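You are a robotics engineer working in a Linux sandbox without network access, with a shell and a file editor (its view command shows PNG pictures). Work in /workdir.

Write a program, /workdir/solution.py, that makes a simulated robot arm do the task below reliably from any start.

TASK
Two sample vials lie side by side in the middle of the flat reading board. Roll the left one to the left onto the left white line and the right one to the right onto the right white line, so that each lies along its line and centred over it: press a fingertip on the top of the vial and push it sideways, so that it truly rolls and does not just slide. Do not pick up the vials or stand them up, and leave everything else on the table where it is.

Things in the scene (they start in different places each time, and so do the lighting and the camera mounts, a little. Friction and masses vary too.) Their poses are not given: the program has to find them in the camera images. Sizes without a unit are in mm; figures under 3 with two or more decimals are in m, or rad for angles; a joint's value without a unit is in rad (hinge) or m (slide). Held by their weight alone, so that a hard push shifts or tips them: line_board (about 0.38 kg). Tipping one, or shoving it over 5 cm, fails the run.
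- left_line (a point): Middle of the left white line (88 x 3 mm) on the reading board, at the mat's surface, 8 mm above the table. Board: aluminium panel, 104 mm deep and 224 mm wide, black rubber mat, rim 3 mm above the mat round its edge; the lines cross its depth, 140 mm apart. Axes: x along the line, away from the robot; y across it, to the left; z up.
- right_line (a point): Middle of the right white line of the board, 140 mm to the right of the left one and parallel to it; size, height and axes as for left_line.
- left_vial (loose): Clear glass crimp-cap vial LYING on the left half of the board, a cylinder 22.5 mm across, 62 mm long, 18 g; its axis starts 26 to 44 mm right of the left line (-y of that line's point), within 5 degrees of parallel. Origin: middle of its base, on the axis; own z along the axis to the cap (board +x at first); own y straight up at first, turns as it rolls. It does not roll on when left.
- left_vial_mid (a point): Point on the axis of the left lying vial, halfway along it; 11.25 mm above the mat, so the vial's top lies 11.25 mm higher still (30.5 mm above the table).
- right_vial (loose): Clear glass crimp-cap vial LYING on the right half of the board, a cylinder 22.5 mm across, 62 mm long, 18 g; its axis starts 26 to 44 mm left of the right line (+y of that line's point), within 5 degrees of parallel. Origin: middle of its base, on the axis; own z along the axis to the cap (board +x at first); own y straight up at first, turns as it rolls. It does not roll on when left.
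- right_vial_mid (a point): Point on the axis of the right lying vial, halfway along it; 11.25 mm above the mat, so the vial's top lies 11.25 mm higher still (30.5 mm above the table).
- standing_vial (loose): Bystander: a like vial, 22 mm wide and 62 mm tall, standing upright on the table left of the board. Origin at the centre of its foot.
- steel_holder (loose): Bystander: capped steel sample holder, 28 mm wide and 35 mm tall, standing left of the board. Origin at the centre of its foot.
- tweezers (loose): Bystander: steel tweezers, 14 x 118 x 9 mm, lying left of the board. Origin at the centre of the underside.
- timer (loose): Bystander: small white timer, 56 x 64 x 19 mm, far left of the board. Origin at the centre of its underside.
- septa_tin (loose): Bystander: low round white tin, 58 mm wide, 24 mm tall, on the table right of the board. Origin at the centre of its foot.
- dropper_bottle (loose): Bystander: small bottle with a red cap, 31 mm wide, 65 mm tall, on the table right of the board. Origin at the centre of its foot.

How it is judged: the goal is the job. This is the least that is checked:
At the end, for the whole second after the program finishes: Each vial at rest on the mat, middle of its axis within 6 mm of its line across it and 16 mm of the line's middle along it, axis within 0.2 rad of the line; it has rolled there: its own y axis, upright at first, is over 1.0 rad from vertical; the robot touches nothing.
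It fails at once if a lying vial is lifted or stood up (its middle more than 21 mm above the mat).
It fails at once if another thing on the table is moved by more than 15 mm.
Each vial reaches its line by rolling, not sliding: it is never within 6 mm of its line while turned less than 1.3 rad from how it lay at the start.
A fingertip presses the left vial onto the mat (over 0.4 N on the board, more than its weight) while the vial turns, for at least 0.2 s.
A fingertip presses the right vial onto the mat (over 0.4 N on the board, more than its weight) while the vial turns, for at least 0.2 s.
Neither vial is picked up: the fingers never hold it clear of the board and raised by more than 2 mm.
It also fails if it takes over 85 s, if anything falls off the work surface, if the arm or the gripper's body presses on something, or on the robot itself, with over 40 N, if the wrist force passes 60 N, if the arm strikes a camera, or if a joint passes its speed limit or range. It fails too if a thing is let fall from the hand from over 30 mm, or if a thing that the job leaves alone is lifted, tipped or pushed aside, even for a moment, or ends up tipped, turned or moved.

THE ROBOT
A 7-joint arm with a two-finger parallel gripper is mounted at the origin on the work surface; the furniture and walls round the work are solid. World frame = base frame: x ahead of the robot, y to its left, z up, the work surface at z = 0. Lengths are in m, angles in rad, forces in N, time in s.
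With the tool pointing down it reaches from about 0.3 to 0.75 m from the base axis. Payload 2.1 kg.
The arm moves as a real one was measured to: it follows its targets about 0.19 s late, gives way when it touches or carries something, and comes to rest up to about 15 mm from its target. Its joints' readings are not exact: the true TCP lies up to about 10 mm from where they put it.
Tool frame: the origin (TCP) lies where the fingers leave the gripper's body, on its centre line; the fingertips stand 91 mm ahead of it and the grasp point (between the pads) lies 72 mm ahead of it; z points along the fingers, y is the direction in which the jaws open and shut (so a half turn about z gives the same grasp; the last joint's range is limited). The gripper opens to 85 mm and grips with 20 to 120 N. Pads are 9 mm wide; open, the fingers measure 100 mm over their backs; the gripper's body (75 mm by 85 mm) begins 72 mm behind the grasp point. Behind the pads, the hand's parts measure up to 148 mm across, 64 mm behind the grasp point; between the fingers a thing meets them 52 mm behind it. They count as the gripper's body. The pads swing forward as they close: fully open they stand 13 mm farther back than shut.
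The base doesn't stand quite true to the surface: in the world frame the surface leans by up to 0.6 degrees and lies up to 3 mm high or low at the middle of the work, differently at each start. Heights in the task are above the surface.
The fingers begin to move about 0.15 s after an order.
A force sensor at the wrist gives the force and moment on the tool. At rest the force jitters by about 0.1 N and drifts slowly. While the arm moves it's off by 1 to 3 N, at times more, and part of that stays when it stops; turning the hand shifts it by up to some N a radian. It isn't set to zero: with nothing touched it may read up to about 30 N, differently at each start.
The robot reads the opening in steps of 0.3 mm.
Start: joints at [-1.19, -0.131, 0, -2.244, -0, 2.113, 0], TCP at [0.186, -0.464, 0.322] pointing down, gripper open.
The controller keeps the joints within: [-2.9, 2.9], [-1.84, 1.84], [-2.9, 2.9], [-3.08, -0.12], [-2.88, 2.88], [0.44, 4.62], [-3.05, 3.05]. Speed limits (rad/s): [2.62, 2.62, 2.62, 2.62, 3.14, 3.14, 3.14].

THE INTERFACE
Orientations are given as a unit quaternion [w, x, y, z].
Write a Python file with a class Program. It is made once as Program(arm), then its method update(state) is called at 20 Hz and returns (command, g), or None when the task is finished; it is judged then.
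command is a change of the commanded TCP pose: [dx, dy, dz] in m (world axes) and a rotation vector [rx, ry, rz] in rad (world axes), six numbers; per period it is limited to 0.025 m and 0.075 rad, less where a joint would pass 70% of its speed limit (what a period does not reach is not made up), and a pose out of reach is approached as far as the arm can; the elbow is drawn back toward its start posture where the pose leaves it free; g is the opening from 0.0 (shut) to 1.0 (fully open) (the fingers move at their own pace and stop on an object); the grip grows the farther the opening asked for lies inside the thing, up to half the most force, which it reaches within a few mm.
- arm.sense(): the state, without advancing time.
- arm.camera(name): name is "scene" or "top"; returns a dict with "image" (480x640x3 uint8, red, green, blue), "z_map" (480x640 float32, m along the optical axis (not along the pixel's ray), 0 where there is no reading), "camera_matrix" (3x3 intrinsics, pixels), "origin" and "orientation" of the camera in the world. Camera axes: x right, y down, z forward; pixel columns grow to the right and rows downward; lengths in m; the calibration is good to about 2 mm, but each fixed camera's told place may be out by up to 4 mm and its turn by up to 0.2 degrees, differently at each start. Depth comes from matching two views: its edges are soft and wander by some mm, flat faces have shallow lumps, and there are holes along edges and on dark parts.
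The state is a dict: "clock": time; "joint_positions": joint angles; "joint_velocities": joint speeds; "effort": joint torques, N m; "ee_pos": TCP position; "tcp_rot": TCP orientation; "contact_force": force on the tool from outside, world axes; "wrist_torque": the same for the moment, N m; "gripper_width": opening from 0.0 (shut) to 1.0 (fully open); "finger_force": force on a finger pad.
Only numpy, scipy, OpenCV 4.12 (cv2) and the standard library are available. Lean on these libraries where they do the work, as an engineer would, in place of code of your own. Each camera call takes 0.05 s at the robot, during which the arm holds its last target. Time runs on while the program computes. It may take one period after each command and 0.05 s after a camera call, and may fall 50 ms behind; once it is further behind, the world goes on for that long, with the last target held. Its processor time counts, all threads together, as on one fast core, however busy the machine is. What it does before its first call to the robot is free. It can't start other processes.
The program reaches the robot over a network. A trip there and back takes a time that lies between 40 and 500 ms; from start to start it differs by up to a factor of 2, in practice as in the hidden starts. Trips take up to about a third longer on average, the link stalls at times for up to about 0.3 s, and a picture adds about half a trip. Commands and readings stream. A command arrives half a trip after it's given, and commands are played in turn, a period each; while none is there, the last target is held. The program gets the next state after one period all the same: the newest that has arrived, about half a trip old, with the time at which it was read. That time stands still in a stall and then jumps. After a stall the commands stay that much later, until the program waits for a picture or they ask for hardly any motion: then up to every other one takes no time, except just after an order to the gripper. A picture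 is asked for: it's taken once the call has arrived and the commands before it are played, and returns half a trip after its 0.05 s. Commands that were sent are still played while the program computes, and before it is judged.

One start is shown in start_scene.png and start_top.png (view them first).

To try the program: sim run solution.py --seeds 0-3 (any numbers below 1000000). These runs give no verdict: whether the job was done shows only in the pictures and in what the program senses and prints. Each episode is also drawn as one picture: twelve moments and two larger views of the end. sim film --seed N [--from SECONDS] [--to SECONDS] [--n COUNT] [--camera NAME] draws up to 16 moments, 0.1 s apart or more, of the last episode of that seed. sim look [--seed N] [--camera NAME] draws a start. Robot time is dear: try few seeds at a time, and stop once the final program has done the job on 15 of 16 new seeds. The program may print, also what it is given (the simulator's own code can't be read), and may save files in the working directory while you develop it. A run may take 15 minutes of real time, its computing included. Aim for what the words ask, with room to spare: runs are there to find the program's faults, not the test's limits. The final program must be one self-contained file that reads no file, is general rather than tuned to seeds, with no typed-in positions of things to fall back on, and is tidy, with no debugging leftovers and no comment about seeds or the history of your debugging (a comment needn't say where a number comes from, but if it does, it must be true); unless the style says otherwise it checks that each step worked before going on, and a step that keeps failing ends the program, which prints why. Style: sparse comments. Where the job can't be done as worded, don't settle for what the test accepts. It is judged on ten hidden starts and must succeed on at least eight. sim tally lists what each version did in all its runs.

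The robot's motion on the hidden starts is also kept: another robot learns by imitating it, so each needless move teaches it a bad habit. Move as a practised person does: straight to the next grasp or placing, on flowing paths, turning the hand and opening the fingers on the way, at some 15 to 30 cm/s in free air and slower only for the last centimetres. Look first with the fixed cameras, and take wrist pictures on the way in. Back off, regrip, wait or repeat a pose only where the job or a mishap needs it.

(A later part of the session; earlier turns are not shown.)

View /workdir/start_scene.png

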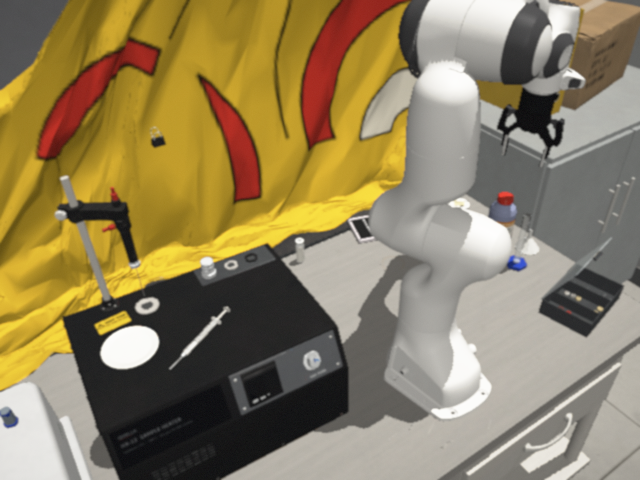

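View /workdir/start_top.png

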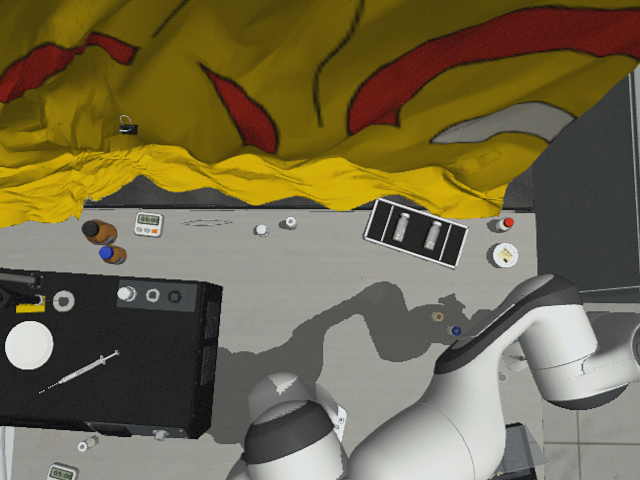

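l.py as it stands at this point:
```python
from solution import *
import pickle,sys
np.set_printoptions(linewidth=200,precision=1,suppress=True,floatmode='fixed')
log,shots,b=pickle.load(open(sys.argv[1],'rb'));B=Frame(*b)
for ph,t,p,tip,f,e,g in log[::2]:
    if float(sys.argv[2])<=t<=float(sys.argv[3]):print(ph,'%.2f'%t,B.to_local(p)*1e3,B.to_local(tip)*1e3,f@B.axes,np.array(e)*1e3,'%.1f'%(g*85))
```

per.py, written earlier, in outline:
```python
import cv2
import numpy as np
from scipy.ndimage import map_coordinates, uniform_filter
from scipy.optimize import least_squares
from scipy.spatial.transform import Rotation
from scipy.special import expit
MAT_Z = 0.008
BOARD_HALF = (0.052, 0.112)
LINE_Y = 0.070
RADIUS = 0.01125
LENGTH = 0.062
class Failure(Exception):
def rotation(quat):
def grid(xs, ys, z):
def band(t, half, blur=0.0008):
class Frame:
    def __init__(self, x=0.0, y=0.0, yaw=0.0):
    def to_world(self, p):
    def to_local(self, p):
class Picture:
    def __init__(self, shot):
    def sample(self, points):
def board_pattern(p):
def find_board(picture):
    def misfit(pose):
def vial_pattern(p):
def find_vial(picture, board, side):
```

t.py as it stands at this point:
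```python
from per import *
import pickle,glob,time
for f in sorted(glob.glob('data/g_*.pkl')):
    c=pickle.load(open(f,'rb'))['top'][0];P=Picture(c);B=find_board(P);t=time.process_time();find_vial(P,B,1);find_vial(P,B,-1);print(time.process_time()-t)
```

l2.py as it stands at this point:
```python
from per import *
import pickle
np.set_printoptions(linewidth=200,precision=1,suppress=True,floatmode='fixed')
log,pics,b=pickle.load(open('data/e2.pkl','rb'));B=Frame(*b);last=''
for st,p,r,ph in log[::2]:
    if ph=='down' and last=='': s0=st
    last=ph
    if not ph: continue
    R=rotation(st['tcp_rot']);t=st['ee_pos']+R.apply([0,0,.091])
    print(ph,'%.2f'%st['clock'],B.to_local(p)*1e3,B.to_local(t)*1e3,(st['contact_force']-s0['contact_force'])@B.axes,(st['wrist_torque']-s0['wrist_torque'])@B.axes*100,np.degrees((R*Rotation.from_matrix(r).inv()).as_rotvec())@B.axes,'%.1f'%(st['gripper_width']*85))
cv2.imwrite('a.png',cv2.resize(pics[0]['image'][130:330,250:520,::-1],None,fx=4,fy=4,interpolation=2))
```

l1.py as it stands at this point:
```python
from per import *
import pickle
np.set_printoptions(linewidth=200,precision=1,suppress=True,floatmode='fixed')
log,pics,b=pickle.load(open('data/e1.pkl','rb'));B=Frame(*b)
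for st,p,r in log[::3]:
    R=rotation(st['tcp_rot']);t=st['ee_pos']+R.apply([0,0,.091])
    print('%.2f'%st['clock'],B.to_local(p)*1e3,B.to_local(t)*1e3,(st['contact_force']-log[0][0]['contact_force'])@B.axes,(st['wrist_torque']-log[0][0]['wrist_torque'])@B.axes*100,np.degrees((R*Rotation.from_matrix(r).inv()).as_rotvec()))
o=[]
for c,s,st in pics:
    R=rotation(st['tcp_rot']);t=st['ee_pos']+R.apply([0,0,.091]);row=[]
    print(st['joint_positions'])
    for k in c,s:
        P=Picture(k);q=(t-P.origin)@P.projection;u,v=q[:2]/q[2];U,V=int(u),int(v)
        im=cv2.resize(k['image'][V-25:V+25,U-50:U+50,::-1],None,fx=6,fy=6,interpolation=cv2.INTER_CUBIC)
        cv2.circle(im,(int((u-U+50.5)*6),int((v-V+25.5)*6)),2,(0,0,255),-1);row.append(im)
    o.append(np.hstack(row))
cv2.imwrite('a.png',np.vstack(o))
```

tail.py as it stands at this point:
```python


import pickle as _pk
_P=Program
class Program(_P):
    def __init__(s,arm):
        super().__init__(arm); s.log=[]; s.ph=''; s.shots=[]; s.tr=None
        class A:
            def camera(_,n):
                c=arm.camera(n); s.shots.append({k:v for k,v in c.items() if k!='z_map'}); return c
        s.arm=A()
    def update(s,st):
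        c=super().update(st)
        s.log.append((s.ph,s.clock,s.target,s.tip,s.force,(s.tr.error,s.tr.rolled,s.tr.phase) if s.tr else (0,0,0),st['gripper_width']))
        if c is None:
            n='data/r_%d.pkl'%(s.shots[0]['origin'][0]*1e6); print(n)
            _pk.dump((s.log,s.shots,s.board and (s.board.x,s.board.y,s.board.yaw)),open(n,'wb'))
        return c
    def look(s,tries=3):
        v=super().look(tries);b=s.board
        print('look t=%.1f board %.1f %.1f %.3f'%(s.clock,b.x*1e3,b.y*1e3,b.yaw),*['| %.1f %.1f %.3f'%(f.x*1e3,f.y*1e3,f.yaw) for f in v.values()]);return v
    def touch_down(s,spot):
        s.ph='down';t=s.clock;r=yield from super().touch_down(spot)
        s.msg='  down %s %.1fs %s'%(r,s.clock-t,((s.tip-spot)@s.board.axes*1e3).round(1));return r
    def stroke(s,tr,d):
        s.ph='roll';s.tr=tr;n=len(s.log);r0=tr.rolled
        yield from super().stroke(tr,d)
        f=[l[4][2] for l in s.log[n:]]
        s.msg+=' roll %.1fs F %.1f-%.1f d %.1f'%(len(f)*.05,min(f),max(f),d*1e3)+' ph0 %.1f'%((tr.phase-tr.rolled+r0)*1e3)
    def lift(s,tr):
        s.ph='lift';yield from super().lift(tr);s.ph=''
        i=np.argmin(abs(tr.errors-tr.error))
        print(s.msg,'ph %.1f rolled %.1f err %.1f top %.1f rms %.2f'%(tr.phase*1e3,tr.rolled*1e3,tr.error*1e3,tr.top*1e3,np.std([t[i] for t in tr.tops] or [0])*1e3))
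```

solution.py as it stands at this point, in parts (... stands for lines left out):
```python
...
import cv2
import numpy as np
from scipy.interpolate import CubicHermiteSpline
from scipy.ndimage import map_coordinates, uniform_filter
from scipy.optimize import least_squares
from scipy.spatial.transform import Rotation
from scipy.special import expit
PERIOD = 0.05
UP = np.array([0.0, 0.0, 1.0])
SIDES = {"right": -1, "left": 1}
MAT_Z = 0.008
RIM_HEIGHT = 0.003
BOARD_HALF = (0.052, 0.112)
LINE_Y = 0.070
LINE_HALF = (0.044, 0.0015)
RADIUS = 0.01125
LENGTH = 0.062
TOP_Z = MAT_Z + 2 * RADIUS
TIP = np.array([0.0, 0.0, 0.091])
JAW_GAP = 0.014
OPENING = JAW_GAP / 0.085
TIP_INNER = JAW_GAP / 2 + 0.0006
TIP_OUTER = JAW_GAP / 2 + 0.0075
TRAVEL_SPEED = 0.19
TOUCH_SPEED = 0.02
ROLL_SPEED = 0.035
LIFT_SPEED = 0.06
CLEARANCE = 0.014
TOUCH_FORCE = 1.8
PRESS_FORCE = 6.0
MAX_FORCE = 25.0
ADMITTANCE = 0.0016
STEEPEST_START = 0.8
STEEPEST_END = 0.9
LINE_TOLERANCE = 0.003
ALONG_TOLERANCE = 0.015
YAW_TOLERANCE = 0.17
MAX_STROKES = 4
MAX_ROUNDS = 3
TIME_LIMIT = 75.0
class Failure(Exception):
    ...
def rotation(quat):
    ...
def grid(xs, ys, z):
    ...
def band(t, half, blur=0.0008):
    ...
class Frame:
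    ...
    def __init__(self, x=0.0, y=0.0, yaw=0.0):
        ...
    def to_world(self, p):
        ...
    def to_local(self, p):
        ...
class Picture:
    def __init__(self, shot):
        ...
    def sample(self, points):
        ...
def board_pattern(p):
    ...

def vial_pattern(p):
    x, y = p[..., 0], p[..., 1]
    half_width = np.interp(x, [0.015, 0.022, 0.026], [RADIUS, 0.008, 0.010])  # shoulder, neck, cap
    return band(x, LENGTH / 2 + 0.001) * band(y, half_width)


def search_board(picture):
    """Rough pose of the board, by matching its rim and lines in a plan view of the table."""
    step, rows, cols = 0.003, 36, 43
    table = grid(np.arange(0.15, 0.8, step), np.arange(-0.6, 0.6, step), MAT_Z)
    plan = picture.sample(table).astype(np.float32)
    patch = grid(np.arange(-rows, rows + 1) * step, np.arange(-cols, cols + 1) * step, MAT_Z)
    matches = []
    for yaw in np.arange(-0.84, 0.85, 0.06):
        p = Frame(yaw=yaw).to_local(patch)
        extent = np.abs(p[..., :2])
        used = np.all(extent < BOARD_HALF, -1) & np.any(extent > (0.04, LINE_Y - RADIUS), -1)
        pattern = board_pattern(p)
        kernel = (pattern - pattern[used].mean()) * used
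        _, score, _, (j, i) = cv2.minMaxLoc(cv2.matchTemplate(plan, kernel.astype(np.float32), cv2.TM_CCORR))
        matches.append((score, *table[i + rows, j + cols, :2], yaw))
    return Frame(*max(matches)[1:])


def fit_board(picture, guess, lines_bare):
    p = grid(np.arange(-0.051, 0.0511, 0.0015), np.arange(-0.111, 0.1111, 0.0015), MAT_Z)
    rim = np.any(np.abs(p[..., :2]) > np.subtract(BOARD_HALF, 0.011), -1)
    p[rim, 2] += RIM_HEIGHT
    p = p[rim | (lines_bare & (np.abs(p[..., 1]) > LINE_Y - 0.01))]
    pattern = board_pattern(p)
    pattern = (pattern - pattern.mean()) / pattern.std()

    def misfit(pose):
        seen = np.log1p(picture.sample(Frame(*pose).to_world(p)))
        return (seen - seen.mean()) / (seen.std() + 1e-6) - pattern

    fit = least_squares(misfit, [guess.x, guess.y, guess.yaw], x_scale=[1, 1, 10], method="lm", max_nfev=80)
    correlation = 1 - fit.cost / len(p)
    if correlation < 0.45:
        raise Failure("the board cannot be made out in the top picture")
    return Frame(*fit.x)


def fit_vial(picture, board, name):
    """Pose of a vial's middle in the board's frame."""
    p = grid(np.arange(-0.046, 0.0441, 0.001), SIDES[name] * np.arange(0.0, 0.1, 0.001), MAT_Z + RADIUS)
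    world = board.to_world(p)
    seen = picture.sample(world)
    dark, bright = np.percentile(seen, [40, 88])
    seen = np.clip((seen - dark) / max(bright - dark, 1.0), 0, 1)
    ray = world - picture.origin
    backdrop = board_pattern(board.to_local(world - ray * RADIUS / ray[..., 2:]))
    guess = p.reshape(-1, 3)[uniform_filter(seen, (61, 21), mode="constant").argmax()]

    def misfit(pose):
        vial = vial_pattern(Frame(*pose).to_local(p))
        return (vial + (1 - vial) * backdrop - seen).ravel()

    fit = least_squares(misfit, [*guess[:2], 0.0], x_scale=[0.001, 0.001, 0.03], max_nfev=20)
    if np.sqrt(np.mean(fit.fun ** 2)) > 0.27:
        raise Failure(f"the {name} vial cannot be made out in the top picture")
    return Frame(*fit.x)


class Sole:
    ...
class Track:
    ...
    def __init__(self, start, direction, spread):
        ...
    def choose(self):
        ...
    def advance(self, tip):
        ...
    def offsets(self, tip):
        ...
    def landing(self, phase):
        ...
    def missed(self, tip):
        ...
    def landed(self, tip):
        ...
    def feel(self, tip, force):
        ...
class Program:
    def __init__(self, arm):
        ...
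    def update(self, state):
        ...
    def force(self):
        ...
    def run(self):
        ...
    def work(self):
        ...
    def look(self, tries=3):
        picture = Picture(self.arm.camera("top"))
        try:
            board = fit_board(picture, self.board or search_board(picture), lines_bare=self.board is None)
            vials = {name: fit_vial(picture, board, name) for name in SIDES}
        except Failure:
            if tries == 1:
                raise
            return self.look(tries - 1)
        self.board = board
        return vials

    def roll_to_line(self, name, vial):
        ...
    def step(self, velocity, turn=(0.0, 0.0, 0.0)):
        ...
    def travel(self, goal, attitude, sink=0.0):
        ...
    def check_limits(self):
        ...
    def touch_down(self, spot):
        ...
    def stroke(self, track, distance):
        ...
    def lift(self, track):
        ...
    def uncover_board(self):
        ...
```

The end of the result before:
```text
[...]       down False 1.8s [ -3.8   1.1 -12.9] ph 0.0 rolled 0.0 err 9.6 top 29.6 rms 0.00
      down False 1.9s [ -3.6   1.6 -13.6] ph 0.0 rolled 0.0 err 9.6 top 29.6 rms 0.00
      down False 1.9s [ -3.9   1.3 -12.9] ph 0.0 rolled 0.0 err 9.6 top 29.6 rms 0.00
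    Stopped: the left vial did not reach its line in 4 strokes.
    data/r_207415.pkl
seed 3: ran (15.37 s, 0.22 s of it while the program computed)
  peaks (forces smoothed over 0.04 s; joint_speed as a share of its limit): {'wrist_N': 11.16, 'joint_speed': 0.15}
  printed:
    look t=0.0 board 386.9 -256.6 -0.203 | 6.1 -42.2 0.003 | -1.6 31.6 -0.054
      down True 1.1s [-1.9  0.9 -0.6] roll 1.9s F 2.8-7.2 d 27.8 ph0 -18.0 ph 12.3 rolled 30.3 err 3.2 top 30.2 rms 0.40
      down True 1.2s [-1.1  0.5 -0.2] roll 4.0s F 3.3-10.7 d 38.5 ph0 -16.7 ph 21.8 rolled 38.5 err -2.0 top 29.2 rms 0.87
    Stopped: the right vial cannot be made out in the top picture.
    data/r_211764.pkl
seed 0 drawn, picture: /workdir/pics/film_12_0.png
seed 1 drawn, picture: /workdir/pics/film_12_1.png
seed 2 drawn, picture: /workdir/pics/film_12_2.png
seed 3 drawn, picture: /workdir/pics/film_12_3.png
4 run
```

```bash
cd /workdir; python3 l.py data/r_223293.pkl 2.5 12; echo; python3 l.py data/r_236449.pkl 3 5; echo;  python3 l.py data/r_207415.pkl 3.3 10;echo; python3 l.py data/r_211764.pkl 8 13
cat > w.py <<'E'
from solution import *
import pickle,sys
o=[]
for f in sys.argv[1:]:
    log,shots,b=pickle.load(open(f,'rb'));P=Picture(shots[0]);B=fit_board(P,search_board(P),True)
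    P=Picture(shots[min(1,len(shots)-1)])
    im=cv2.cvtColor(P.sample(B.to_world(grid(np.arange(.06,-.06,-.0005),np.arange(.14,-.14,-.0005),MAT_Z))).astype('u1'),8)
    for y in(140,420): im[::3,y]=(0,0,255)
    cv2.rectangle(im,(56,16),(504,224),(0,255,0));o.append(im)
if len(o)%2:o.append(0*im)
cv2.imwrite('a.png',np.vstack([np.hstack(o[i:i+2]) for i in range(0,len(o),2)]))
E
python3 w.py data/r_223293.pkl data/r_211764.pkl
```

View /workdir/a.png

```text
down 2.53 [ -4.8 -25.9  39.5] [-12.2 -20.1  50.8] [-0.6 -0.8  0.4] [0.0 0.0 0.0] 14.1
down 2.63 [ -3.9 -26.4  37.5] [-12.4 -21.0  46.6] [ 0.0 -0.1  0.2] [0.0 0.0 0.0] 14.1
down 2.73 [ -2.9 -26.9  35.5] [-12.4 -21.7  43.9] [ 0.0  0.1 -0.3] [0.0 0.0 0.0] 14.1
down 2.83 [ -2.0 -27.2  33.5] [-12.2 -22.2  42.2] [-0.1 -0.0  0.4] [0.0 0.0 0.0] 14.1
down 2.93 [ -1.2 -27.5  31.5] [-11.5 -22.7  40.7] [0.1 0.2 0.3] [0.0 0.0 0.0] 14.1
down 3.02 [ -0.5 -27.6  29.5] [-10.7 -23.2  39.3] [ 0.1 -0.1  0.5] [0.0 0.0 0.0] 14.1
down 3.13 [ -0.0 -27.7  27.5] [ -9.7 -23.6  37.5] [-0.0 -0.0 -0.1] [0.0 0.0 0.0] 14.1
down 3.23 [  0.3 -27.8  25.5] [ -8.9 -23.8  35.7] [ 0.2 -0.3  0.4] [0.0 0.0 0.0] 14.1
roll 3.33 [  0.4 -28.2  24.3] [ -8.1 -24.0  33.7] [-1.0  0.5  3.3] [  1.2  -0.0 -16.4] 14.1
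roll 3.42 [  0.1 -30.2  24.0] [ -7.3 -23.8  33.5] [-1.1  0.4  2.6] [  2.8  -0.1 -18.1] 14.1
roll 3.53 [ -0.4 -33.5  23.8] [ -7.1 -23.5  33.1] [-2.4  1.7  5.9] [  4.2  -0.3 -19.8] 14.1
roll 3.63 [ -0.7 -37.0  23.6] [ -6.5 -23.2  33.0] [-1.9  1.2  4.7] [  4.4  -0.4 -20.1] 14.1
roll 3.73 [ -1.1 -40.5  23.6] [ -6.2 -23.5  32.9] [-1.8  1.6  5.5] [  4.8  -0.3 -20.4] 14.1
roll 3.83 [ -1.4 -44.0  23.5] [ -5.7 -25.0  33.0] [-1.2  2.0  6.1] [  5.2   0.5 -20.1] 14.1
roll 3.93 [ -1.8 -47.5  23.7] [ -5.3 -28.2  33.5] [-2.2  2.1  7.0] [  5.2   2.1 -18.4] 14.1
roll 4.03 [ -2.3 -50.9  24.1] [ -5.0 -32.3  34.1] [-3.1  2.2  9.5] [  5.4   4.2 -16.6] 14.1
roll 4.12 [ -2.8 -54.4  24.7] [ -4.7 -36.3  34.6] [-2.4  1.0  9.3] [  5.6   6.2 -14.8] 14.1
roll 4.23 [ -3.2 -57.9  25.0] [ -5.0 -41.4  35.1] [-0.8  0.1  6.8] [  5.8   8.7 -12.5] 14.1
roll 4.33 [ -3.3 -61.4  24.9] [ -5.1 -45.9  35.1] [-1.0  0.0  6.3] [  6.0  11.0 -10.4] 14.1
roll 4.42 [ -3.5 -64.9  24.8] [ -5.2 -49.5  35.1] [-0.5  0.1  5.1] [ 6.2 12.9 -8.8] 14.1
roll 4.53 [ -3.7 -68.4  24.6] [ -5.3 -53.0  35.0] [-0.0  0.2  4.8] [ 6.2 14.6 -7.1] 14.1
roll 4.63 [ -3.7 -71.9  24.4] [ -5.4 -56.7  34.7] [ 0.1 -0.1  4.1] [ 6.4 16.5 -5.4] 14.1
roll 4.72 [ -3.8 -75.4  24.0] [ -5.5 -60.0  34.2] [ 0.4 -0.4  3.5] [ 6.4 18.2 -3.7] 14.1
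roll 4.82 [ -3.8 -78.9  23.5] [ -5.6 -63.4  33.4] [ 0.6 -0.7  2.7] [ 6.4 20.0 -1.9] 14.1
roll 4.93 [ -3.8 -82.4  23.2] [ -5.7 -67.8  32.2] [0.0 1.7 5.7] [ 6.4 22.4  0.5] 14.1
roll 5.03 [ -4.0 -85.9  23.1] [ -5.2 -69.4  32.4] [-0.6  1.8  4.8] [ 6.6 23.3  1.2] 14.1
roll 5.13 [ -4.3 -89.4  23.2] [ -5.1 -70.8  32.6] [-1.7  2.3  7.0] [ 6.6 24.1  1.9] 14.1
roll 5.23 [ -4.5 -92.9  23.4] [ -4.9 -73.0  33.2] [-1.0  2.2  7.7] [ 6.6 25.3  3.1] 14.1
roll 5.33 [ -4.9 -96.4  23.8] [ -4.7 -76.6  33.9] [-2.1  2.2  9.0] [ 6.6 27.2  5.0] 14.1
roll 5.43 [ -5.3 -99.9  24.2] [ -4.9 -81.5  34.6] [-1.4  1.0  7.7] [ 6.6 29.6  7.4] 14.1
roll 5.53 [  -5.3 -102.9   24.1] [ -5.1 -87.0  35.0] [0.4 0.0 5.6] [ 6.6 32.4 10.2] 14.1
roll 5.63 [  -5.5 -104.6   24.2] [ -5.1 -92.2  34.9] [-0.8  0.1  6.1] [ 6.6 35.0 12.8] 14.1
roll 5.72 [  -5.5 -105.5   24.2] [ -5.2 -96.2  34.9] [ 0.6 -0.2  5.7] [ 6.6 37.0 14.8] 14.1
roll 5.83 [  -5.5 -106.1   24.1] [ -5.3 -99.8  34.7] [ 0.1 -0.4  5.3] [ 6.6 38.8 16.6] 14.1
lift 5.92 [  -5.5 -106.1   27.7] [  -5.3 -102.9   34.4] [ 0.4 -0.5  5.5] [ 6.6 40.4 18.2] 14.1
lift 6.03 [  -5.5 -106.1   33.7] [  -5.4 -105.3   34.0] [ 0.0 -0.7  5.1] [ 6.6 41.6 19.4] 14.1
lift 6.13 [  -5.5 -106.1   39.7] [  -5.4 -106.7   33.8] [-0.3 -0.9  4.9] [ 6.6 42.3 20.1] 14.1
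lift 6.23 [  -5.5 -106.1   45.7] [  -5.3 -107.3   33.9] [-0.4 -0.7  3.7] [ 6.6 42.6 20.4] 14.1
lift 6.33 [  -5.5 -106.1   51.7] [  -5.2 -107.3   34.0] [-0.7 -0.5  2.7] [ 6.6 42.6 20.5] 14.1
 6.42 [  -5.5 -102.3   56.9] [  -5.2 -107.3   34.3] [-0.4 -0.1  0.4] [ 6.6 42.6 20.5] 14.1
 6.53 [ -5.6 -92.1  60.5] [  -5.1 -107.4   35.4] [-0.1 -0.2 -0.1] [ 6.6 42.6 20.5] 14.1
 6.63 [ -5.8 -77.3  62.8] [  -4.7 -107.6   38.4] [-0.2  0.1 -0.3] [ 6.6 42.6 20.5] 14.1
 6.72 [ -6.0 -59.4  63.9] [  -4.3 -107.8   42.8] [ 0.4 -0.2  0.0] [ 6.6 42.6 20.5] 14.1
 6.83 [ -6.3 -40.3  63.9] [  -3.6 -105.3   48.7] [-0.2 -1.1  0.1] [ 6.6 42.6 20.5] 14.1
 6.92 [ -6.5 -21.6  63.1] [ -1.3 -98.1  53.4] [-0.7 -1.0  0.8] [ 6.6 42.6 20.5] 14.1
 7.03 [-6.7 -5.0 61.6] [  1.2 -83.9  56.7] [ 0.4 -1.3  0.3] [ 6.6 42.6 20.5] 14.1
 7.12 [-6.8  7.7 59.6] [  2.4 -64.8  57.9] [-0.4 -0.4  1.1] [ 6.6 42.6 20.5] 14.1
 7.23 [-6.9 14.9 57.3] [  2.0 -41.7  57.7] [-0.3  0.8 -0.1] [ 6.6 42.6 20.5] 14.1
 7.33 [-6.9 15.9 54.8] [  0.8 -22.8  57.0] [0.4 0.7 0.1] [ 6.6 42.6 20.5] 14.1
 7.42 [-6.9 15.9 52.3] [-1.0 -5.1 56.0] [-0.7  0.7  0.1] [ 6.6 42.6 20.5] 14.1
 7.53 [-6.9 15.9 49.9] [-2.9  7.7 54.6] [-0.0  1.1  0.1] [ 6.6 42.6 20.5] 14.1
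down 7.63 [-7.2 16.0 47.9] [-4.6 14.6 53.0] [0.0 0.0 0.0] [ 6.6 42.6 20.5] 14.1
down 7.72 [-7.4 16.1 45.9] [-5.6 15.8 51.9] [-0.2 -0.6 -0.1] [ 6.6 42.6 20.5] 14.1
down 7.83 [-7.6 16.1 43.9] [-6.5 15.5 50.8] [ 0.1 -0.3  0.3] [ 6.6 42.6 20.5] 14.1
down 7.93 [-7.5 16.3 41.9] [-7.3 15.0 50.0] [0.1 0.2 0.1] [ 6.6 42.6 20.5] 14.1
down 8.03 [-7.4 16.5 39.9] [-8.0 14.6 49.1] [ 0.0 -0.4  0.0] [ 6.6 42.6 20.5] 14.1
down 8.12 [-7.1 16.7 37.9] [-8.5 14.3 47.9] [-0.2 -0.1  0.2] [ 6.6 42.6 20.5] 14.1
down 8.23 [-6.8 17.0 35.9] [-8.8 14.4 46.0] [-0.0 -0.2  0.4] [ 6.6 42.6 20.5] 14.1
down 8.33 [-6.4 17.3 33.9] [-8.9 14.6 44.1] [ 0.2 -0.8  0.4] [ 6.6 42.6 20.5] 14.1
down 8.43 [-6.1 17.5 31.9] [-8.9 14.9 42.0] [-0.2 -0.6  0.2] [ 6.6 42.6 20.5] 14.1
down 8.53 [-5.7 17.6 29.9] [-8.8 15.3 39.9] [-0.1  0.2 -0.1] [ 6.6 42.6 20.5] 14.1
down 8.63 [-5.4 17.7 27.9] [-8.7 15.6 37.8] [ 0.2 -0.5 -0.4] [ 6.6 42.6 20.5] 14.1
down 8.73 [-5.1 17.7 25.9] [-8.7 15.9 35.7] [0.3 0.2 0.2] [ 6.6 42.6 20.5] 14.1
roll 8.83 [-5.6 18.9 26.2] [-8.4 15.8 35.2] [-2.0 -0.2  5.8] [ -0.0  -0.1 -13.1] 14.1
roll 8.93 [-6.2 21.6 26.1] [-8.4 15.6 35.2] [-2.3 -0.2  5.7] [ -0.0  -0.2 -13.2] 14.1
roll 9.03 [-6.9 25.1 26.1] [-8.4 15.5 35.2] [-2.2 -0.3  6.1] [ -0.0  -0.3 -13.3] 14.1
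roll 9.13 [-7.6 28.5 26.2] [-8.3 15.5 35.2] [-2.5 -0.7  6.4] [ -0.0  -0.2 -13.3] 14.1
roll 9.22 [-8.3 32.0 26.2] [-8.2 16.1 35.2] [-2.2 -1.1  6.4] [ -0.0   0.0 -13.0] 14.1
roll 9.33 [-8.9 35.4 26.4] [-8.0 18.6 35.2] [-2.2 -0.6  6.7] [ -0.0   1.3 -11.8] 14.1
roll 9.43 [-9.6 38.9 26.6] [-7.9 21.7 35.0] [-2.5 -0.3  7.3] [ -0.0   2.8 -10.2] 14.1
roll 9.53 [-10.3  42.3  26.6] [-8.1 26.3 34.6] [-1.7  0.3  5.8] [-0.2  5.1 -7.7] 14.1
roll 9.62 [-10.8  45.8  26.5] [-8.5 30.4 34.0] [-0.7  0.8  4.4] [-1.2  7.2 -4.6] 14.1
roll 9.72 [-11.2  49.3  25.9] [-9.0 34.7 33.1] [-0.3  0.3  1.6] [-1.6  9.5 -1.9] 14.1
roll 9.83 [-11.6  52.8  25.8] [-8.7 37.8 32.6] [-0.6 -1.8  5.3] [-2.4 11.3  0.7] 14.1
roll 9.93 [-12.1  56.2  25.6] [-8.2 38.9 32.7] [-0.9 -2.3  4.8] [-2.4 11.9  1.3] 14.1
roll 10.03 [-12.6  59.7  25.4] [-7.8 40.4 32.8] [-0.9 -2.3  4.9] [-2.4 12.7  2.1] 14.1
roll 10.13 [-13.0  63.2  25.4] [-7.1 43.3 32.9] [-0.2 -2.3  5.9] [-2.2 14.2  3.4] 14.1
roll 10.23 [-13.4  65.8  25.5] [-6.4 46.6 33.1] [-0.8 -2.7  7.1] [-2.2 15.9  5.0] 14.1
roll 10.33 [-13.6  67.3  25.8] [-5.8 50.0 33.3] [-0.2 -2.9  7.9] [-2.2 17.5  6.7] 14.1
roll 10.43 [-13.9  68.2  26.3] [-5.3 53.3 33.7] [-1.0 -2.8  9.2] [-2.2 19.2  8.3] 14.1
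roll 10.53 [-14.2  68.6  26.9] [-5.2 56.4 34.4] [-1.5 -2.4  9.9] [-2.2 20.8  9.9] 14.1
roll 10.62 [-14.4  69.0  27.4] [-5.5 59.4 34.9] [-0.8 -1.6  9.1] [-2.2 22.2 11.4] 14.1
roll 10.73 [-14.6  69.4  27.9] [-5.7 62.5 35.2] [-0.9 -1.1  8.9] [-2.2 23.8 13.0] 14.1
roll 10.83 [-14.8  69.8  28.3] [-5.9 64.7 35.4] [-0.8 -0.8  8.4] [-2.2 24.9 14.0] 14.1
roll 10.93 [-14.9  70.2  28.6] [-5.9 66.0 35.4] [-0.5 -0.5  7.8] [-2.2 25.5 14.7] 14.1
lift 11.03 [-14.9  70.2  32.7] [-6.0 66.6 35.5] [-0.3 -0.5  7.5] [-1.8 25.8 14.6] 14.1
lift 11.13 [-14.9  70.2  38.7] [-6.0 66.9 35.5] [-0.1 -0.6  7.0] [-1.8 26.0 14.8] 14.1
lift 11.23 [-14.9  70.2  44.7] [-6.0 67.2 35.5] [-0.2 -0.2  6.6] [-1.8 26.1 14.9] 14.1
lift 11.33 [-14.9  70.2  50.7] [-6.0 67.4 35.7] [ 0.2 -0.4  3.4] [-1.8 26.2 15.0] 14.1
 11.42 [-15.9  73.6  57.2] [-6.1 67.6 35.8] [ 0.7 -0.5  0.6] [-1.8 26.2 15.0] 14.1
 11.53 [-18.5  82.8  64.5] [-6.7 67.8 36.2] [-0.2 -0.3 -0.4] [-1.8 26.2 15.0] 14.1
 11.63 [-22.3  96.4  72.3] [-7.6 67.8 38.3] [-0.2 -0.4 -0.1] [-1.8 26.2 15.0] 14.1
 11.73 [-26.9 112.9  80.2] [-7.9 68.4 43.0] [ 0.7 -0.6 -0.4] [-1.8 26.2 15.0] 14.1
 11.83 [-32.0 130.8  87.8] [-8.3 71.7 49.6] [ 0.0 -1.2 -0.6] [-1.8 26.2 15.0] 14.1
 11.93 [-37.0 148.8  94.9] [-9.8 79.9 57.3] [ 1.2 -1.1 -0.2] [-1.8 26.2 15.0] 14.1

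down 3.09 [  3.1 -34.8  29.5] [ -3.1 -29.9  37.6] [-0.1  0.1 -0.1] [0.0 0.0 0.0] 14.1
down 3.19 [  3.6 -35.1  27.5] [ -3.1 -30.0  35.6] [ 0.2 -0.2 -0.2] [0.0 0.0 0.0] 14.1
down 3.29 [  4.0 -35.2  25.5] [ -2.9 -30.1  33.6] [ 0.3  0.2 -0.1] [0.0 0.0 0.0] 14.1
down 3.39 [  4.4 -35.4  23.5] [ -2.6 -30.3  31.6] [-0.0 -0.2  0.2] [0.0 0.0 0.0] 14.1
down 3.48 [  4.7 -35.6  21.5] [ -2.2 -30.5  29.9] [-0.1  0.5  1.4] [0.0 0.0 0.0] 14.1
roll 3.59 [  4.7 -36.8  20.8] [ -1.3 -30.1  28.8] [-0.3  1.0  1.5] [  3.8  -0.1 -18.0] 14.1
roll 3.69 [  4.7 -39.6  20.2] [ -0.8 -29.8  27.9] [-0.3  0.9  1.9] [  7.4  -0.3 -22.2] 14.1
lift 3.78 [  4.7 -39.6  23.3] [ -0.2 -29.7  26.8] [-0.0  1.5  1.7] [ 11.4  -0.4 -28.6] 14.1
lift 3.89 [  4.7 -39.6  29.3] [  0.1 -30.6  25.6] [-0.0  1.4  2.0] [  9.4   0.2 -24.4] 14.1
lift 3.99 [  4.7 -39.6  35.3] [  0.3 -32.3  25.1] [-0.3  0.9  1.1] [  1.6   1.0 -14.7] 14.1
lift 4.09 [  4.7 -39.6  41.3] [  1.0 -34.2  25.7] [-0.3  0.5 -0.0] [-9.2  1.5 -3.4] 14.1
 4.19 [  4.4 -38.7  46.9] [  2.4 -36.3  26.9] [-0.2 -0.3 -0.3] [-9.2  1.5 -3.4] 14.1
 4.29 [  2.6 -33.2  49.8] [  4.6 -38.1  29.1] [ 0.1  0.0 -0.3] [-9.2  1.5 -3.4] 14.1
 4.39 [  0.5 -26.7  50.3] [  5.8 -39.1  32.8] [-0.1 -0.4 -0.0] [-9.2  1.5 -3.4] 14.1
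 4.49 [ -0.5 -23.5  49.0] [  6.4 -38.6  37.6] [-0.1 -0.2 -0.0] [-9.2  1.5 -3.4] 14.1
 4.58 [ -0.5 -23.5  46.6] [  7.4 -36.2  41.7] [ 0.5 -0.6  0.6] [-9.2  1.5 -3.4] 14.1
 4.69 [ -0.5 -23.5  43.9] [  7.7 -31.7  44.4] [ 0.6 -0.4  0.1] [-9.2  1.5 -3.4] 14.1
 4.79 [ -0.5 -23.5  41.5] [  6.4 -27.8  44.2] [0.0 0.2 0.5] [-9.2  1.5 -3.4] 14.1
down 4.89 [ -1.5 -23.0  39.5] [  4.3 -25.8  42.8] [-0.2 -0.2 -0.1] [-9.2  1.5 -3.4] 14.1
down 4.99 [ -2.1 -22.7  37.5] [  2.1 -25.4  41.5] [-0.4 -0.7  0.0] [-9.2  1.5 -3.4] 14.1

down 3.33 [  2.9 -23.1  23.5] [ -5.0 -18.8  32.6] [ 0.3 -0.1  0.3] [0.0 0.0 0.0] 14.1
down 3.43 [  3.3 -23.2  21.5] [ -4.7 -18.9  30.6] [0.1 0.1 0.1] [0.0 0.0 0.0] 14.1
roll 3.53 [  3.4 -23.6  20.2] [ -4.2 -19.0  28.7] [-0.1  0.7  2.0] [  1.2   0.0 -16.7] 14.1
roll 3.63 [  3.2 -25.6  19.8] [ -3.5 -18.4  28.2] [-0.6  0.7  2.0] [  4.2  -0.3 -20.1] 14.1
roll 3.73 [  2.8 -29.0  19.4] [ -3.2 -18.0  27.6] [-1.0  1.3  4.1] [  4.8  -0.6 -21.1] 14.1
roll 3.83 [  2.5 -32.4  19.1] [ -2.5 -17.8  27.0] [-0.9  1.7  4.0] [  6.0  -0.7 -22.6] 14.1
roll 3.93 [  2.2 -35.9  18.7] [ -1.9 -18.5  26.5] [-0.4  2.1  3.9] [  6.8  -0.3 -23.2] 14.1
roll 4.03 [  2.0 -39.4  18.3] [ -1.5 -20.7  26.3] [0.2 2.0 3.4] [  5.4   0.8 -20.3] 14.1
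roll 4.13 [  1.8 -42.9  18.0] [ -1.2 -24.2  26.2] [-0.2  1.7  3.7] [  1.8   2.5 -14.8] 14.1
roll 4.23 [  1.5 -46.4  17.6] [ -1.1 -28.0  26.1] [-0.3  1.7  3.6] [  1.0   4.5 -12.1] 14.1
roll 4.33 [  1.4 -49.9  17.2] [ -1.3 -31.8  25.7] [0.6 1.9 3.1] [-6.2  6.4 -2.9] 14.1
roll 4.43 [  1.2 -53.4  16.7] [ -1.5 -35.2  25.1] [0.2 1.7 2.9] [-7.2  8.5  0.1] 14.1
roll 4.53 [  1.0 -56.9  16.2] [ -1.8 -38.3  24.3] [-0.2  1.7  2.7] [-6.4 10.1  1.0] 14.1
roll 4.63 [  0.8 -60.4  15.7] [ -2.3 -41.9  23.2] [0.0 1.8 3.0] [-4.6 11.9  1.0] 14.1
roll 4.73 [  0.7 -63.9  15.1] [ -2.6 -45.2  22.3] [0.5 1.7 2.6] [-3.8 13.6  1.9] 14.1
lift 4.83 [  0.6 -65.6  15.7] [ -2.9 -48.4  21.5] [0.4 1.7 1.6] [-24.0  15.3  25.3] 14.1
lift 4.93 [  0.6 -65.6  20.8] [ -3.2 -51.7  20.6] [-0.0  1.3  1.5] [-24.0  17.5  27.4] 14.1
lift 5.03 [  0.6 -65.6  26.8] [ -3.5 -55.1  19.8] [-0.4  1.5  0.9] [-24.0  17.5  27.4] 14.1
lift 5.13 [  0.6 -65.6  32.8] [ -3.7 -58.2  19.3] [-0.1  0.6  0.7] [-24.0  17.5  27.4] 14.1
lift 5.23 [  0.6 -65.6  38.8] [ -3.2 -60.3  19.9] [-0.5  0.3  0.1] [-24.0  17.5  27.4] 14.1
 5.33 [  0.6 -64.6  44.5] [ -1.5 -62.1  21.1] [-0.2  0.0 -0.4] [-24.0  17.5  27.4] 14.1
 5.43 [  0.2 -57.7  48.4] [  0.9 -63.4  23.4] [-0.4  0.3 -0.1] [-24.0  17.5  27.4] 14.1
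 5.53 [ -0.5 -46.5  50.3] [  2.2 -64.2  27.2] [-0.6  0.0 -0.3] [-24.0  17.5  27.4] 14.1
 5.63 [ -1.2 -33.9  50.8] [  2.8 -64.7  32.5] [-0.3  0.0 -0.1] [-24.0  17.5  27.4] 14.1
 5.72 [ -1.8 -22.7  50.0] [  3.2 -64.2  37.6] [ 0.1 -0.7  0.3] [-24.0  17.5  27.4] 14.1
 5.83 [ -2.2 -15.8  48.4] [  4.7 -59.2  42.6] [ 0.0 -0.6  0.4] [-24.0  17.5  27.4] 14.1
 5.93 [ -2.3 -14.8  46.2] [  5.8 -48.9  44.8] [-0.0 -1.4 -0.1] [-24.0  17.5  27.4] 14.1
 6.03 [ -2.3 -14.8  43.7] [  5.5 -35.6  44.9] [-0.6  0.5  0.7] [-24.0  17.5  27.4] 14.1
 6.13 [ -2.3 -14.8  41.3] [  4.0 -23.9  43.8] [-0.0  0.6 -0.1] [-24.0  17.5  27.4] 14.1
down 6.22 [ -2.7 -14.5  39.3] [  2.2 -18.1  42.4] [0.0 0.0 0.0] [-24.0  17.5  27.4] 14.1
down 6.33 [ -3.2 -14.2  37.3] [  0.2 -16.4  41.0] [ 0.2 -0.9 -0.4] [-24.0  17.5  27.4] 14.1
down 6.43 [ -3.5 -13.9  35.3] [ -1.2 -16.2  40.2] [ 0.1 -0.3  0.2] [-24.0  17.5  27.4] 14.1
down 6.53 [ -3.5 -13.7  33.3] [ -2.3 -16.0  39.5] [ 0.3 -0.2 -0.0] [-24.0  17.5  27.4] 14.1
down 6.63 [ -3.4 -13.5  31.3] [ -3.2 -16.0  38.6] [-0.5 -0.2 -0.1] [-24.0  17.5  27.4] 14.1
down 6.73 [ -3.1 -13.3  29.3] [ -4.2 -15.9  37.6] [ 0.0  0.1 -0.0] [-24.0  17.5  27.4] 14.1
down 6.83 [ -2.7 -13.1  27.3] [ -4.8 -15.9  36.4] [-0.1  0.1  0.4] [-24.0  17.5  27.4] 14.1
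down 6.93 [ -2.2 -12.9  25.3] [ -5.1 -15.8  34.8] [-0.1  0.1  0.5] [-24.0  17.5  27.4] 14.1
down 7.03 [ -1.7 -12.7  23.3] [ -5.1 -15.6  32.9] [-0.3  0.1  0.2] [-24.0  17.5  27.4] 14.1
roll 7.13 [ -1.7 -13.1  22.5] [ -4.9 -15.4  31.4] [-3.5  0.0  8.7] [-24.0  17.5 -12.5] 14.1
roll 7.23 [ -2.2 -15.0  22.5] [ -4.8 -15.8  31.5] [-2.3 -0.3  6.1] [-24.0  17.6 -12.3] 14.1
roll 7.33 [ -2.8 -18.4  22.5] [ -4.7 -15.8  31.5] [-2.6 -0.0  5.9] [-24.0  17.7 -12.3] 14.1
roll 7.43 [ -3.3 -21.8  22.5] [ -4.7 -16.0  31.5] [-2.4 -0.0  5.9] [-24.0  17.7 -12.2] 14.1
roll 7.53 [ -3.8 -25.3  22.4] [ -4.8 -16.8  31.5] [-1.8  0.3  5.6] [-24.0  18.1 -11.8] 14.1
roll 7.63 [ -4.2 -28.8  22.2] [ -4.8 -19.0  31.4] [-1.2 -0.2  4.6] [-24.0  19.2 -10.7] 14.1
roll 7.73 [ -4.5 -32.3  21.9] [ -4.9 -21.8  31.2] [-0.7 -0.4  3.8] [-24.0  20.7  -9.3] 14.1
roll 7.83 [ -4.8 -35.8  21.5] [ -5.0 -24.8  30.7] [-0.0 -1.0  3.4] [-24.0  22.2  -7.8] 14.1
roll 7.92 [ -4.9 -39.3  21.1] [ -5.1 -27.5  30.2] [ 0.3 -0.7  3.1] [-24.0  23.5  -6.4] 14.1
roll 8.03 [ -5.0 -42.8  20.6] [ -5.2 -30.3  29.5] [ 1.0 -0.7  2.7] [-24.0  24.9  -5.0] 14.1
roll 8.13 [ -5.0 -45.6  20.2] [ -5.4 -33.3  28.7] [0.5 1.1 4.8] [-24.0  26.5  -3.5] 14.1
roll 8.23 [ -5.2 -47.2  20.2] [ -5.2 -34.4  28.8] [-1.1  2.4  6.5] [-24.0  27.1  -2.9] 14.1
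roll 8.33 [ -5.5 -48.1  20.4] [ -5.2 -35.4  29.0] [-1.3  2.7  7.4] [-24.0  27.6  -2.4] 14.1
roll 8.43 [ -5.6 -48.6  20.6] [ -5.0 -37.2  29.4] [-0.5  2.3  7.4] [-24.0  28.6  -1.3] 14.1
roll 8.53 [ -6.0 -49.0  21.2] [ -5.0 -40.0  29.9] [-2.5  2.8 10.7] [-24.0  30.2   0.2] 14.1
roll 8.63 [ -6.5 -49.4  22.0] [ -5.0 -42.3  30.3] [-3.1  2.0 11.7] [-24.0  31.4   1.5] 14.1
roll 8.73 [ -7.0 -49.7  22.9] [ -5.0 -44.0  30.6] [-2.9  1.9 11.1] [-24.0  32.3   2.4] 14.1
roll 8.83 [ -7.5 -50.1  23.7] [ -5.1 -45.4  30.8] [-2.7  1.1 11.1] [-24.0  33.1   3.1] 14.1
roll 8.93 [ -7.9 -50.5  24.4] [ -5.2 -46.5  30.9] [-1.9  1.3  9.6] [-24.0  33.7   3.7] 14.1
roll 9.03 [ -8.2 -50.9  24.8] [ -5.3 -47.4  31.1] [-1.7  0.8  8.3] [-24.0  34.2   4.2] 14.1
roll 9.12 [ -8.4 -51.3  25.0] [ -5.3 -48.1  31.2] [-0.7  0.5  7.3] [-24.0  34.5   4.6] 14.1
roll 9.23 [ -8.4 -51.7  25.1] [ -5.4 -48.7  31.2] [-0.3  0.4  6.3] [-24.0  34.8   4.9] 14.1
roll 9.33 [ -8.4 -52.1  25.1] [ -5.4 -49.2  31.3] [0.1 0.2 5.3] [-24.0  35.0   5.1] 14.1
roll 9.43 [ -8.4 -52.5  24.9] [ -5.5 -49.5  31.4] [0.5 0.6 4.9] [-24.0  35.2   5.3] 14.1
lift 9.53 [ -8.4 -52.5  28.5] [ -5.5 -49.8  31.4] [ 0.8 -0.0  4.3] [-24.0  35.4   5.4] 14.1
lift 9.62 [ -8.4 -52.5  34.5] [ -5.5 -50.0  31.4] [0.9 0.0 3.7] [-24.0  35.5   5.6] 14.1
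lift 9.72 [ -8.4 -52.5  40.5] [ -5.5 -50.3  31.5] [ 1.2 -0.1  2.9] [-24.0  35.6   5.7] 14.1
lift 9.83 [ -8.4 -52.5  46.5] [ -5.5 -50.6  31.5] [ 1.1 -0.0  2.4] [-24.0  35.8   5.8] 14.1
 9.93 [ -8.1 -48.7  51.6] [ -5.4 -50.8  31.6] [ 0.6 -0.1  1.4] [-24.0  35.8   5.8] 14.1

roll 8.01 [-4.5 13.3 21.2] [-7.7 10.5 29.9] [-2.0 -0.3  6.8] [ -0.4  -0.1 -18.4] 14.1
roll 8.11 [-4.6 16.1 21.1] [-7.8  9.7 30.0] [-1.5 -0.3  5.0] [ -0.6  -0.6 -18.7] 14.1
roll 8.20 [-4.7 19.6 21.0] [-7.8  9.2 29.9] [-2.0 -0.4  5.5] [ -0.8  -0.8 -18.7] 14.1
roll 8.31 [-4.9 23.2 21.0] [-7.7  9.1 29.9] [-2.5 -0.8  5.9] [ -0.8  -0.8 -18.7] 14.1
roll 8.41 [-5.0 26.7 21.0] [-7.3  9.9 29.9] [-2.0 -1.2  6.3] [ -0.8  -0.4 -18.3] 14.1
roll 8.51 [-5.3 30.2 21.3] [-6.4 12.0 29.9] [-2.6 -1.0  8.5] [ -0.6   0.6 -17.5] 14.1
roll 8.60 [-5.5 33.7 22.0] [-5.3 14.5 30.0] [-3.1 -0.5 10.7] [ -0.8   1.9 -15.9] 14.1
roll 8.71 [-5.8 37.2 22.7] [-4.1 18.0 30.1] [-3.1 -0.2 10.7] [ -0.8   3.7 -14.2] 14.1
roll 8.81 [-6.1 40.8 23.4] [-3.7 21.7 30.2] [-2.9 -0.5 10.4] [ -0.8   5.5 -12.3] 14.1
roll 8.91 [-6.3 44.3 23.9] [-3.5 25.4 30.2] [-2.4 -0.1  9.1] [ -1.0   7.4 -10.3] 14.1
roll 9.01 [-6.4 47.8 24.3] [-3.2 29.4 30.0] [-1.3  0.5  7.9] [-1.0  9.4 -8.3] 14.1
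roll 9.11 [-6.4 51.3 24.4] [-3.0 33.6 29.5] [-0.8  1.3  6.5] [-1.4 11.6 -5.7] 14.1
roll 9.21 [-6.3 54.8 24.3] [-2.8 38.1 28.6] [-0.4  1.2  5.0] [-1.6 13.9 -3.2] 14.1
roll 9.30 [-6.1 58.3 24.0] [-2.6 41.9 27.8] [-0.0 -0.1  4.5] [-1.6 15.9 -1.2] 14.1
roll 9.41 [-6.0 61.8 23.8] [-2.1 43.6 27.8] [-0.6 -1.6  4.3] [-2.0 17.0  0.3] 14.1
roll 9.51 [-5.8 65.3 23.7] [-1.8 44.6 27.8] [-0.3 -2.2  5.3] [-2.0 17.5  0.8] 14.1
roll 9.61 [-5.7 68.8 23.7] [-1.3 46.5 27.8] [-0.5 -2.4  5.4] [-2.0 18.6  1.9] 14.1
roll 9.70 [-5.6 72.3 23.6] [-0.8 49.3 27.8] [-0.5 -2.4  5.5] [-2.0 20.1  3.4] 14.1
roll 9.81 [-5.4 75.8 23.5] [-0.1 53.1 27.8] [-0.2 -2.0  5.4] [-2.0 22.1  5.4] 14.1
roll 9.91 [-5.2 79.3 23.5] [ 0.3 56.8 27.9] [-0.0 -2.1  5.9] [-2.0 23.9  7.3] 14.1
roll 10.01 [-5.0 82.8 23.4] [ 0.7 60.3 27.9] [-0.1 -2.1  5.5] [-2.0 25.7  9.0] 14.1
roll 10.11 [-4.8 85.2 23.3] [ 0.9 63.7 27.9] [-0.1 -1.7  5.3] [-2.0 27.4 10.7] 14.1
roll 10.21 [-4.8 86.5 23.2] [ 1.2 67.1 27.9] [-0.0 -2.1  5.6] [-2.0 29.1 12.4] 14.1
roll 10.31 [-4.7 87.3 23.2] [ 1.4 70.5 27.9] [-0.4 -2.6  5.7] [-2.0 30.8 14.1] 14.1
roll 10.41 [-4.7 87.8 23.1] [ 1.6 73.6 27.9] [-0.2 -1.9  5.2] [-2.0 32.4 15.7] 14.1
roll 10.51 [-4.7 88.2 23.1] [ 1.7 76.0 27.9] [-0.4 -1.9  5.9] [-2.0 33.6 16.9] 14.1
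roll 10.61 [-4.7 88.7 23.0] [ 1.8 77.4 27.9] [-0.0 -1.9  5.6] [-2.0 34.3 17.6] 14.1
roll 10.71 [-4.7 89.1 23.0] [ 1.9 78.2 27.9] [-0.1 -2.0  5.7] [-2.2 34.7 18.2] 14.1
roll 10.81 [-4.7 89.5 22.9] [ 1.9 78.7 27.9] [-0.2 -2.1  5.7] [-2.2 34.9 18.5] 14.1
roll 10.91 [-4.7 89.9 22.9] [ 1.9 79.2 27.9] [-0.0 -2.2  6.0] [-2.2 35.2 18.7] 14.1
roll 11.01 [-4.6 90.3 22.8] [ 2.0 79.7 27.9] [ 0.0 -1.9  5.8] [-2.2 35.5 19.0] 14.1
roll 11.08 [-4.6 90.7 22.8] [ 2.0 80.2 27.9] [ 0.0 -1.9  5.7] [-2.2 35.7 19.2] 14.1
roll 11.21 [-4.6 91.0 22.8] [ 2.1 81.0 27.9] [ 0.0 -2.0  5.9] [-2.2 36.1 19.6] 14.1
roll 11.31 [-4.6 91.4 22.8] [ 2.1 81.6 27.9] [-0.1 -2.1  5.7] [-2.2 36.5 20.0] 14.1
roll 11.41 [-4.6 91.7 22.7] [ 2.2 82.2 27.9] [-0.2 -2.0  5.9] [-2.2 36.8 20.3] 14.1
roll 11.51 [-4.6 92.1 22.7] [ 2.2 82.7 27.9] [-0.3 -2.1  5.7] [-2.2 37.0 20.5] 14.1
roll 11.61 [-4.6 92.5 22.6] [ 2.3 83.0 27.9] [-0.3 -2.0  5.9] [-2.0 37.2 20.5] 14.1
roll 11.71 [-4.6 92.9 22.6] [ 2.3 83.3 27.9] [-0.5 -1.9  6.0] [-2.0 37.3 20.6] 14.1
roll 11.81 [-4.6 93.3 22.6] [ 2.3 83.6 27.9] [-0.5 -2.1  5.7] [-2.0 37.5 20.8] 14.1
roll 11.91 [-4.6 93.7 22.5] [ 2.4 83.9 27.9] [-0.1 -2.2  5.7] [-2.0 37.6 21.0] 14.1
lift 12.01 [-4.6 93.7 26.3] [ 2.4 84.3 27.9] [-0.2 -2.2  5.8] [-2.0 37.8 21.2] 14.1
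lift 12.11 [-4.6 93.7 32.3] [ 2.4 84.7 27.9] [-0.2 -2.1  6.2] [-2.0 38.1 21.4] 14.1
lift 12.21 [-4.6 93.7 38.3] [ 2.5 85.0 27.9] [-0.4 -1.9  5.8] [-2.0 38.3 21.6] 14.1
lift 12.31 [-4.6 93.7 44.3] [ 2.5 85.4 28.3] [ 0.1 -1.4  3.5] [-2.0 38.5 21.8] 14.1
 12.41 [-5.4 97.1 51.1] [ 2.7 86.5 29.1] [ 0.6 -0.6  0.8] [-2.0 38.5 21.8] 14.1
 12.51 [ -7.5 106.1  59.2] [ 2.4 88.3 30.3] [-0.4  0.3 -0.5] [-2.0 38.5 21.8] 14.1
 12.61 [-10.6 119.3  68.2] [ 1.8 89.6 33.0] [-0.0  0.3 -0.8] [-2.0 38.5 21.8] 14.1
 12.71 [-14.3 135.1  77.4] [ 1.6 90.9 38.0] [ 0.0  0.1 -0.5] [-2.0 38.5 21.8] 14.1
 12.81 [-18.3 152.1  86.4] [ 1.1 94.7 44.9] [ 0.0 -0.5  0.1] [-2.0 38.5 21.8] 14.1
 12.91 [-22.2 168.7  94.7] [ -0.1 103.3  53.1] [ 0.8 -0.4 -0.5] [-2.0 38.5 21.8] 14.1
 12.99 [-25.6 183.4 101.6] [ -1.7 114.8  60.7] [ 0.2 -0.2 -0.0] [-2.0 38.5 21.8] 14.1
```

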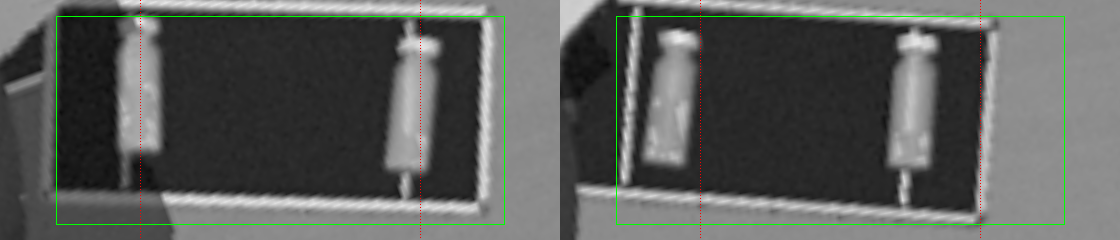

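```bash
cd /workdir; cat > l3.py <<'E'
from per import *
import pickle
log,pics,b=pickle.load(open('data/e2.pkl','rb'));last='';A=[];Y=[]
for i,(st,p,r,ph) in enumerate(log):
    if ph=='roll' and last=='down':
        F=np.array([l[0]['contact_force'] for l in log[i-20:i-4]]);M=np.array([l[0]['wrist_torque'] for l in log[i-20:i-4]]);print(F.std(0),M.std(0));f0=F.mean(0);m0=M.mean(0)
    last=ph
    if ph=='roll':
        R=rotation(st['tcp_rot']).as_matrix();A.append((st['contact_force']-f0)@R);Y.append((st['wrist_torque']-m0)@R)
A=np.array(A);Y=np.array(Y)
print(1/np.linalg.lstsq(Y[:,1:2],A[:,0],rcond=None)[0],1/np.linalg.lstsq(Y[:,:1],A[:,1],rcond=None)[0])
log,pics,b=pickle.load(open('data/e1.pkl','rb'))
def av(a,b,k):return np.mean([l[0][k] for l in log if a<l[0]['clock']<b],0)
R=rotation(av(20.1,20.8,'tcp_rot')).as_matrix()
f=(av(20.1,20.8,'contact_force')-av(18,18.9,'contact_force'))@R;m=(av(20.1,20.8,'wrist_torque')-av(18,18.9,'wrist_torque'))@R;print(f,m,m[1]/f[0])
E
python3 l3.py
python3 - <<'E'
s=open('solution.py').read()
def rep(a,b):
    global s
    assert s.count(a)==1,a
    s=s.replace(a,b)
rep('''def search_board(picture):
    """Rough pose of the board, by matching its rim and lines in a plan view of the table."""
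    step, rows, cols = 0.003, 36, 43
    table = grid(np.arange(0.15, 0.8, step), np.arange(-0.6, 0.6, step), MAT_Z)
    plan = picture.sample(table).astype(np.float32)
''','''def search_board(picture, near):
    """Rough pose of the board, by matching its rim and lines in a plan view of the table."""
    step, rows, cols = 0.003, 36, 43
    if near is None:
        table = grid(np.arange(0.15, 0.8, step), np.arange(-0.6, 0.6, step), MAT_Z)
    else:
        table = grid(np.arange(-0.16, 0.16, step), np.arange(-0.18, 0.18, step), MAT_Z) + near.origin
    plan = np.sqrt(picture.sample(table)).astype(np.float32)
''')
rep("self.board or search_board(picture)","search_board(picture, self.board)")
open('solution.py','w').write(s)
E
sed -i 's/search_board(P)/search_board(P,None)/' w.py
cat > t.py <<'E'
import pickle,glob,sys
src=open('solution.py').read().replace("    if correlation <","    print('c%.2f'%correlation,end=' ')\n    if correlation <").replace("    if np.sqrt(np.mean(fit.fun","    print('r%.2f'%np.sqrt(np.mean(fit.fun**2)),end=' ')\n    if np.sqrt(np.mean(fit.fun")
exec(src)
for f in sorted(glob.glob('data/r_*.pkl')):
    B=None
    for c in pickle.load(open(f,'rb'))[1]:
        P=Picture(c);B=fit_board(P,search_board(P,B),B is None);v=[fit_vial(P,B,n) for n in SIDES]
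        print(f,*['| %.1f %.1f %.3f'%(f.x*1e3,f.y*1e3,f.yaw) for f in [B]+v])
E
python3 t.py
```

```text
[0.21009971 0.19033152 0.12908375] [0.00278305 0.00407039 0.00410453]
[0.11512571 0.11708607 0.10083194] [0.00431028 0.0052683  0.00455858]
[0.3052195] [-0.30200141]
[  1.92449065  -0.46166843 -10.90414194] [0.1921749  0.62457264 0.00826091] 0.32453919012321625
c0.91 r0.13 r0.13 data/r_207415.pkl | 394.5 -247.8 -0.328 | 0.7 -34.0 -0.051 | 4.6 36.8 -0.068
c0.92 r0.13 r0.13 data/r_211764.pkl | 386.9 -256.6 -0.203 | 6.1 -42.2 0.003 | -1.6 31.6 -0.054
c0.77 r0.10 r0.18 data/r_211764.pkl | 401.0 -222.3 -0.276 | 6.0 -70.9 0.002 | -0.8 48.6 -0.054
c0.76 r0.10 r0.18 data/r_211764.pkl | 401.0 -222.3 -0.276 | 6.0 -71.0 0.002 | -0.7 48.5 -0.055
c0.76 r0.10 r0.19 data/r_211764.pkl | 401.0 -222.3 -0.276 | 6.1 -71.0 0.002 | -0.7 48.5 -0.054
c0.93 r0.13 r0.13 data/r_223293.pkl | 403.4 -251.2 -0.349 | 3.9 -30.1 -0.077 | 7.2 43.7 0.040
c0.85 r0.11 r0.09 data/r_223293.pkl | 413.1 -246.9 -0.377 | 0.5 -72.0 -0.077 | 6.2 63.8 0.031
c0.85 r0.11 r0.08 data/r_223293.pkl | 415.0 -246.6 -0.400 | 0.6 -72.0 -0.078 | 5.7 69.6 0.033
c0.92 r0.13 r0.12 data/r_236449.pkl | 395.2 -198.6 -0.113 | 3.6 -43.6 0.009 | 0.8 32.7 -0.013
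```

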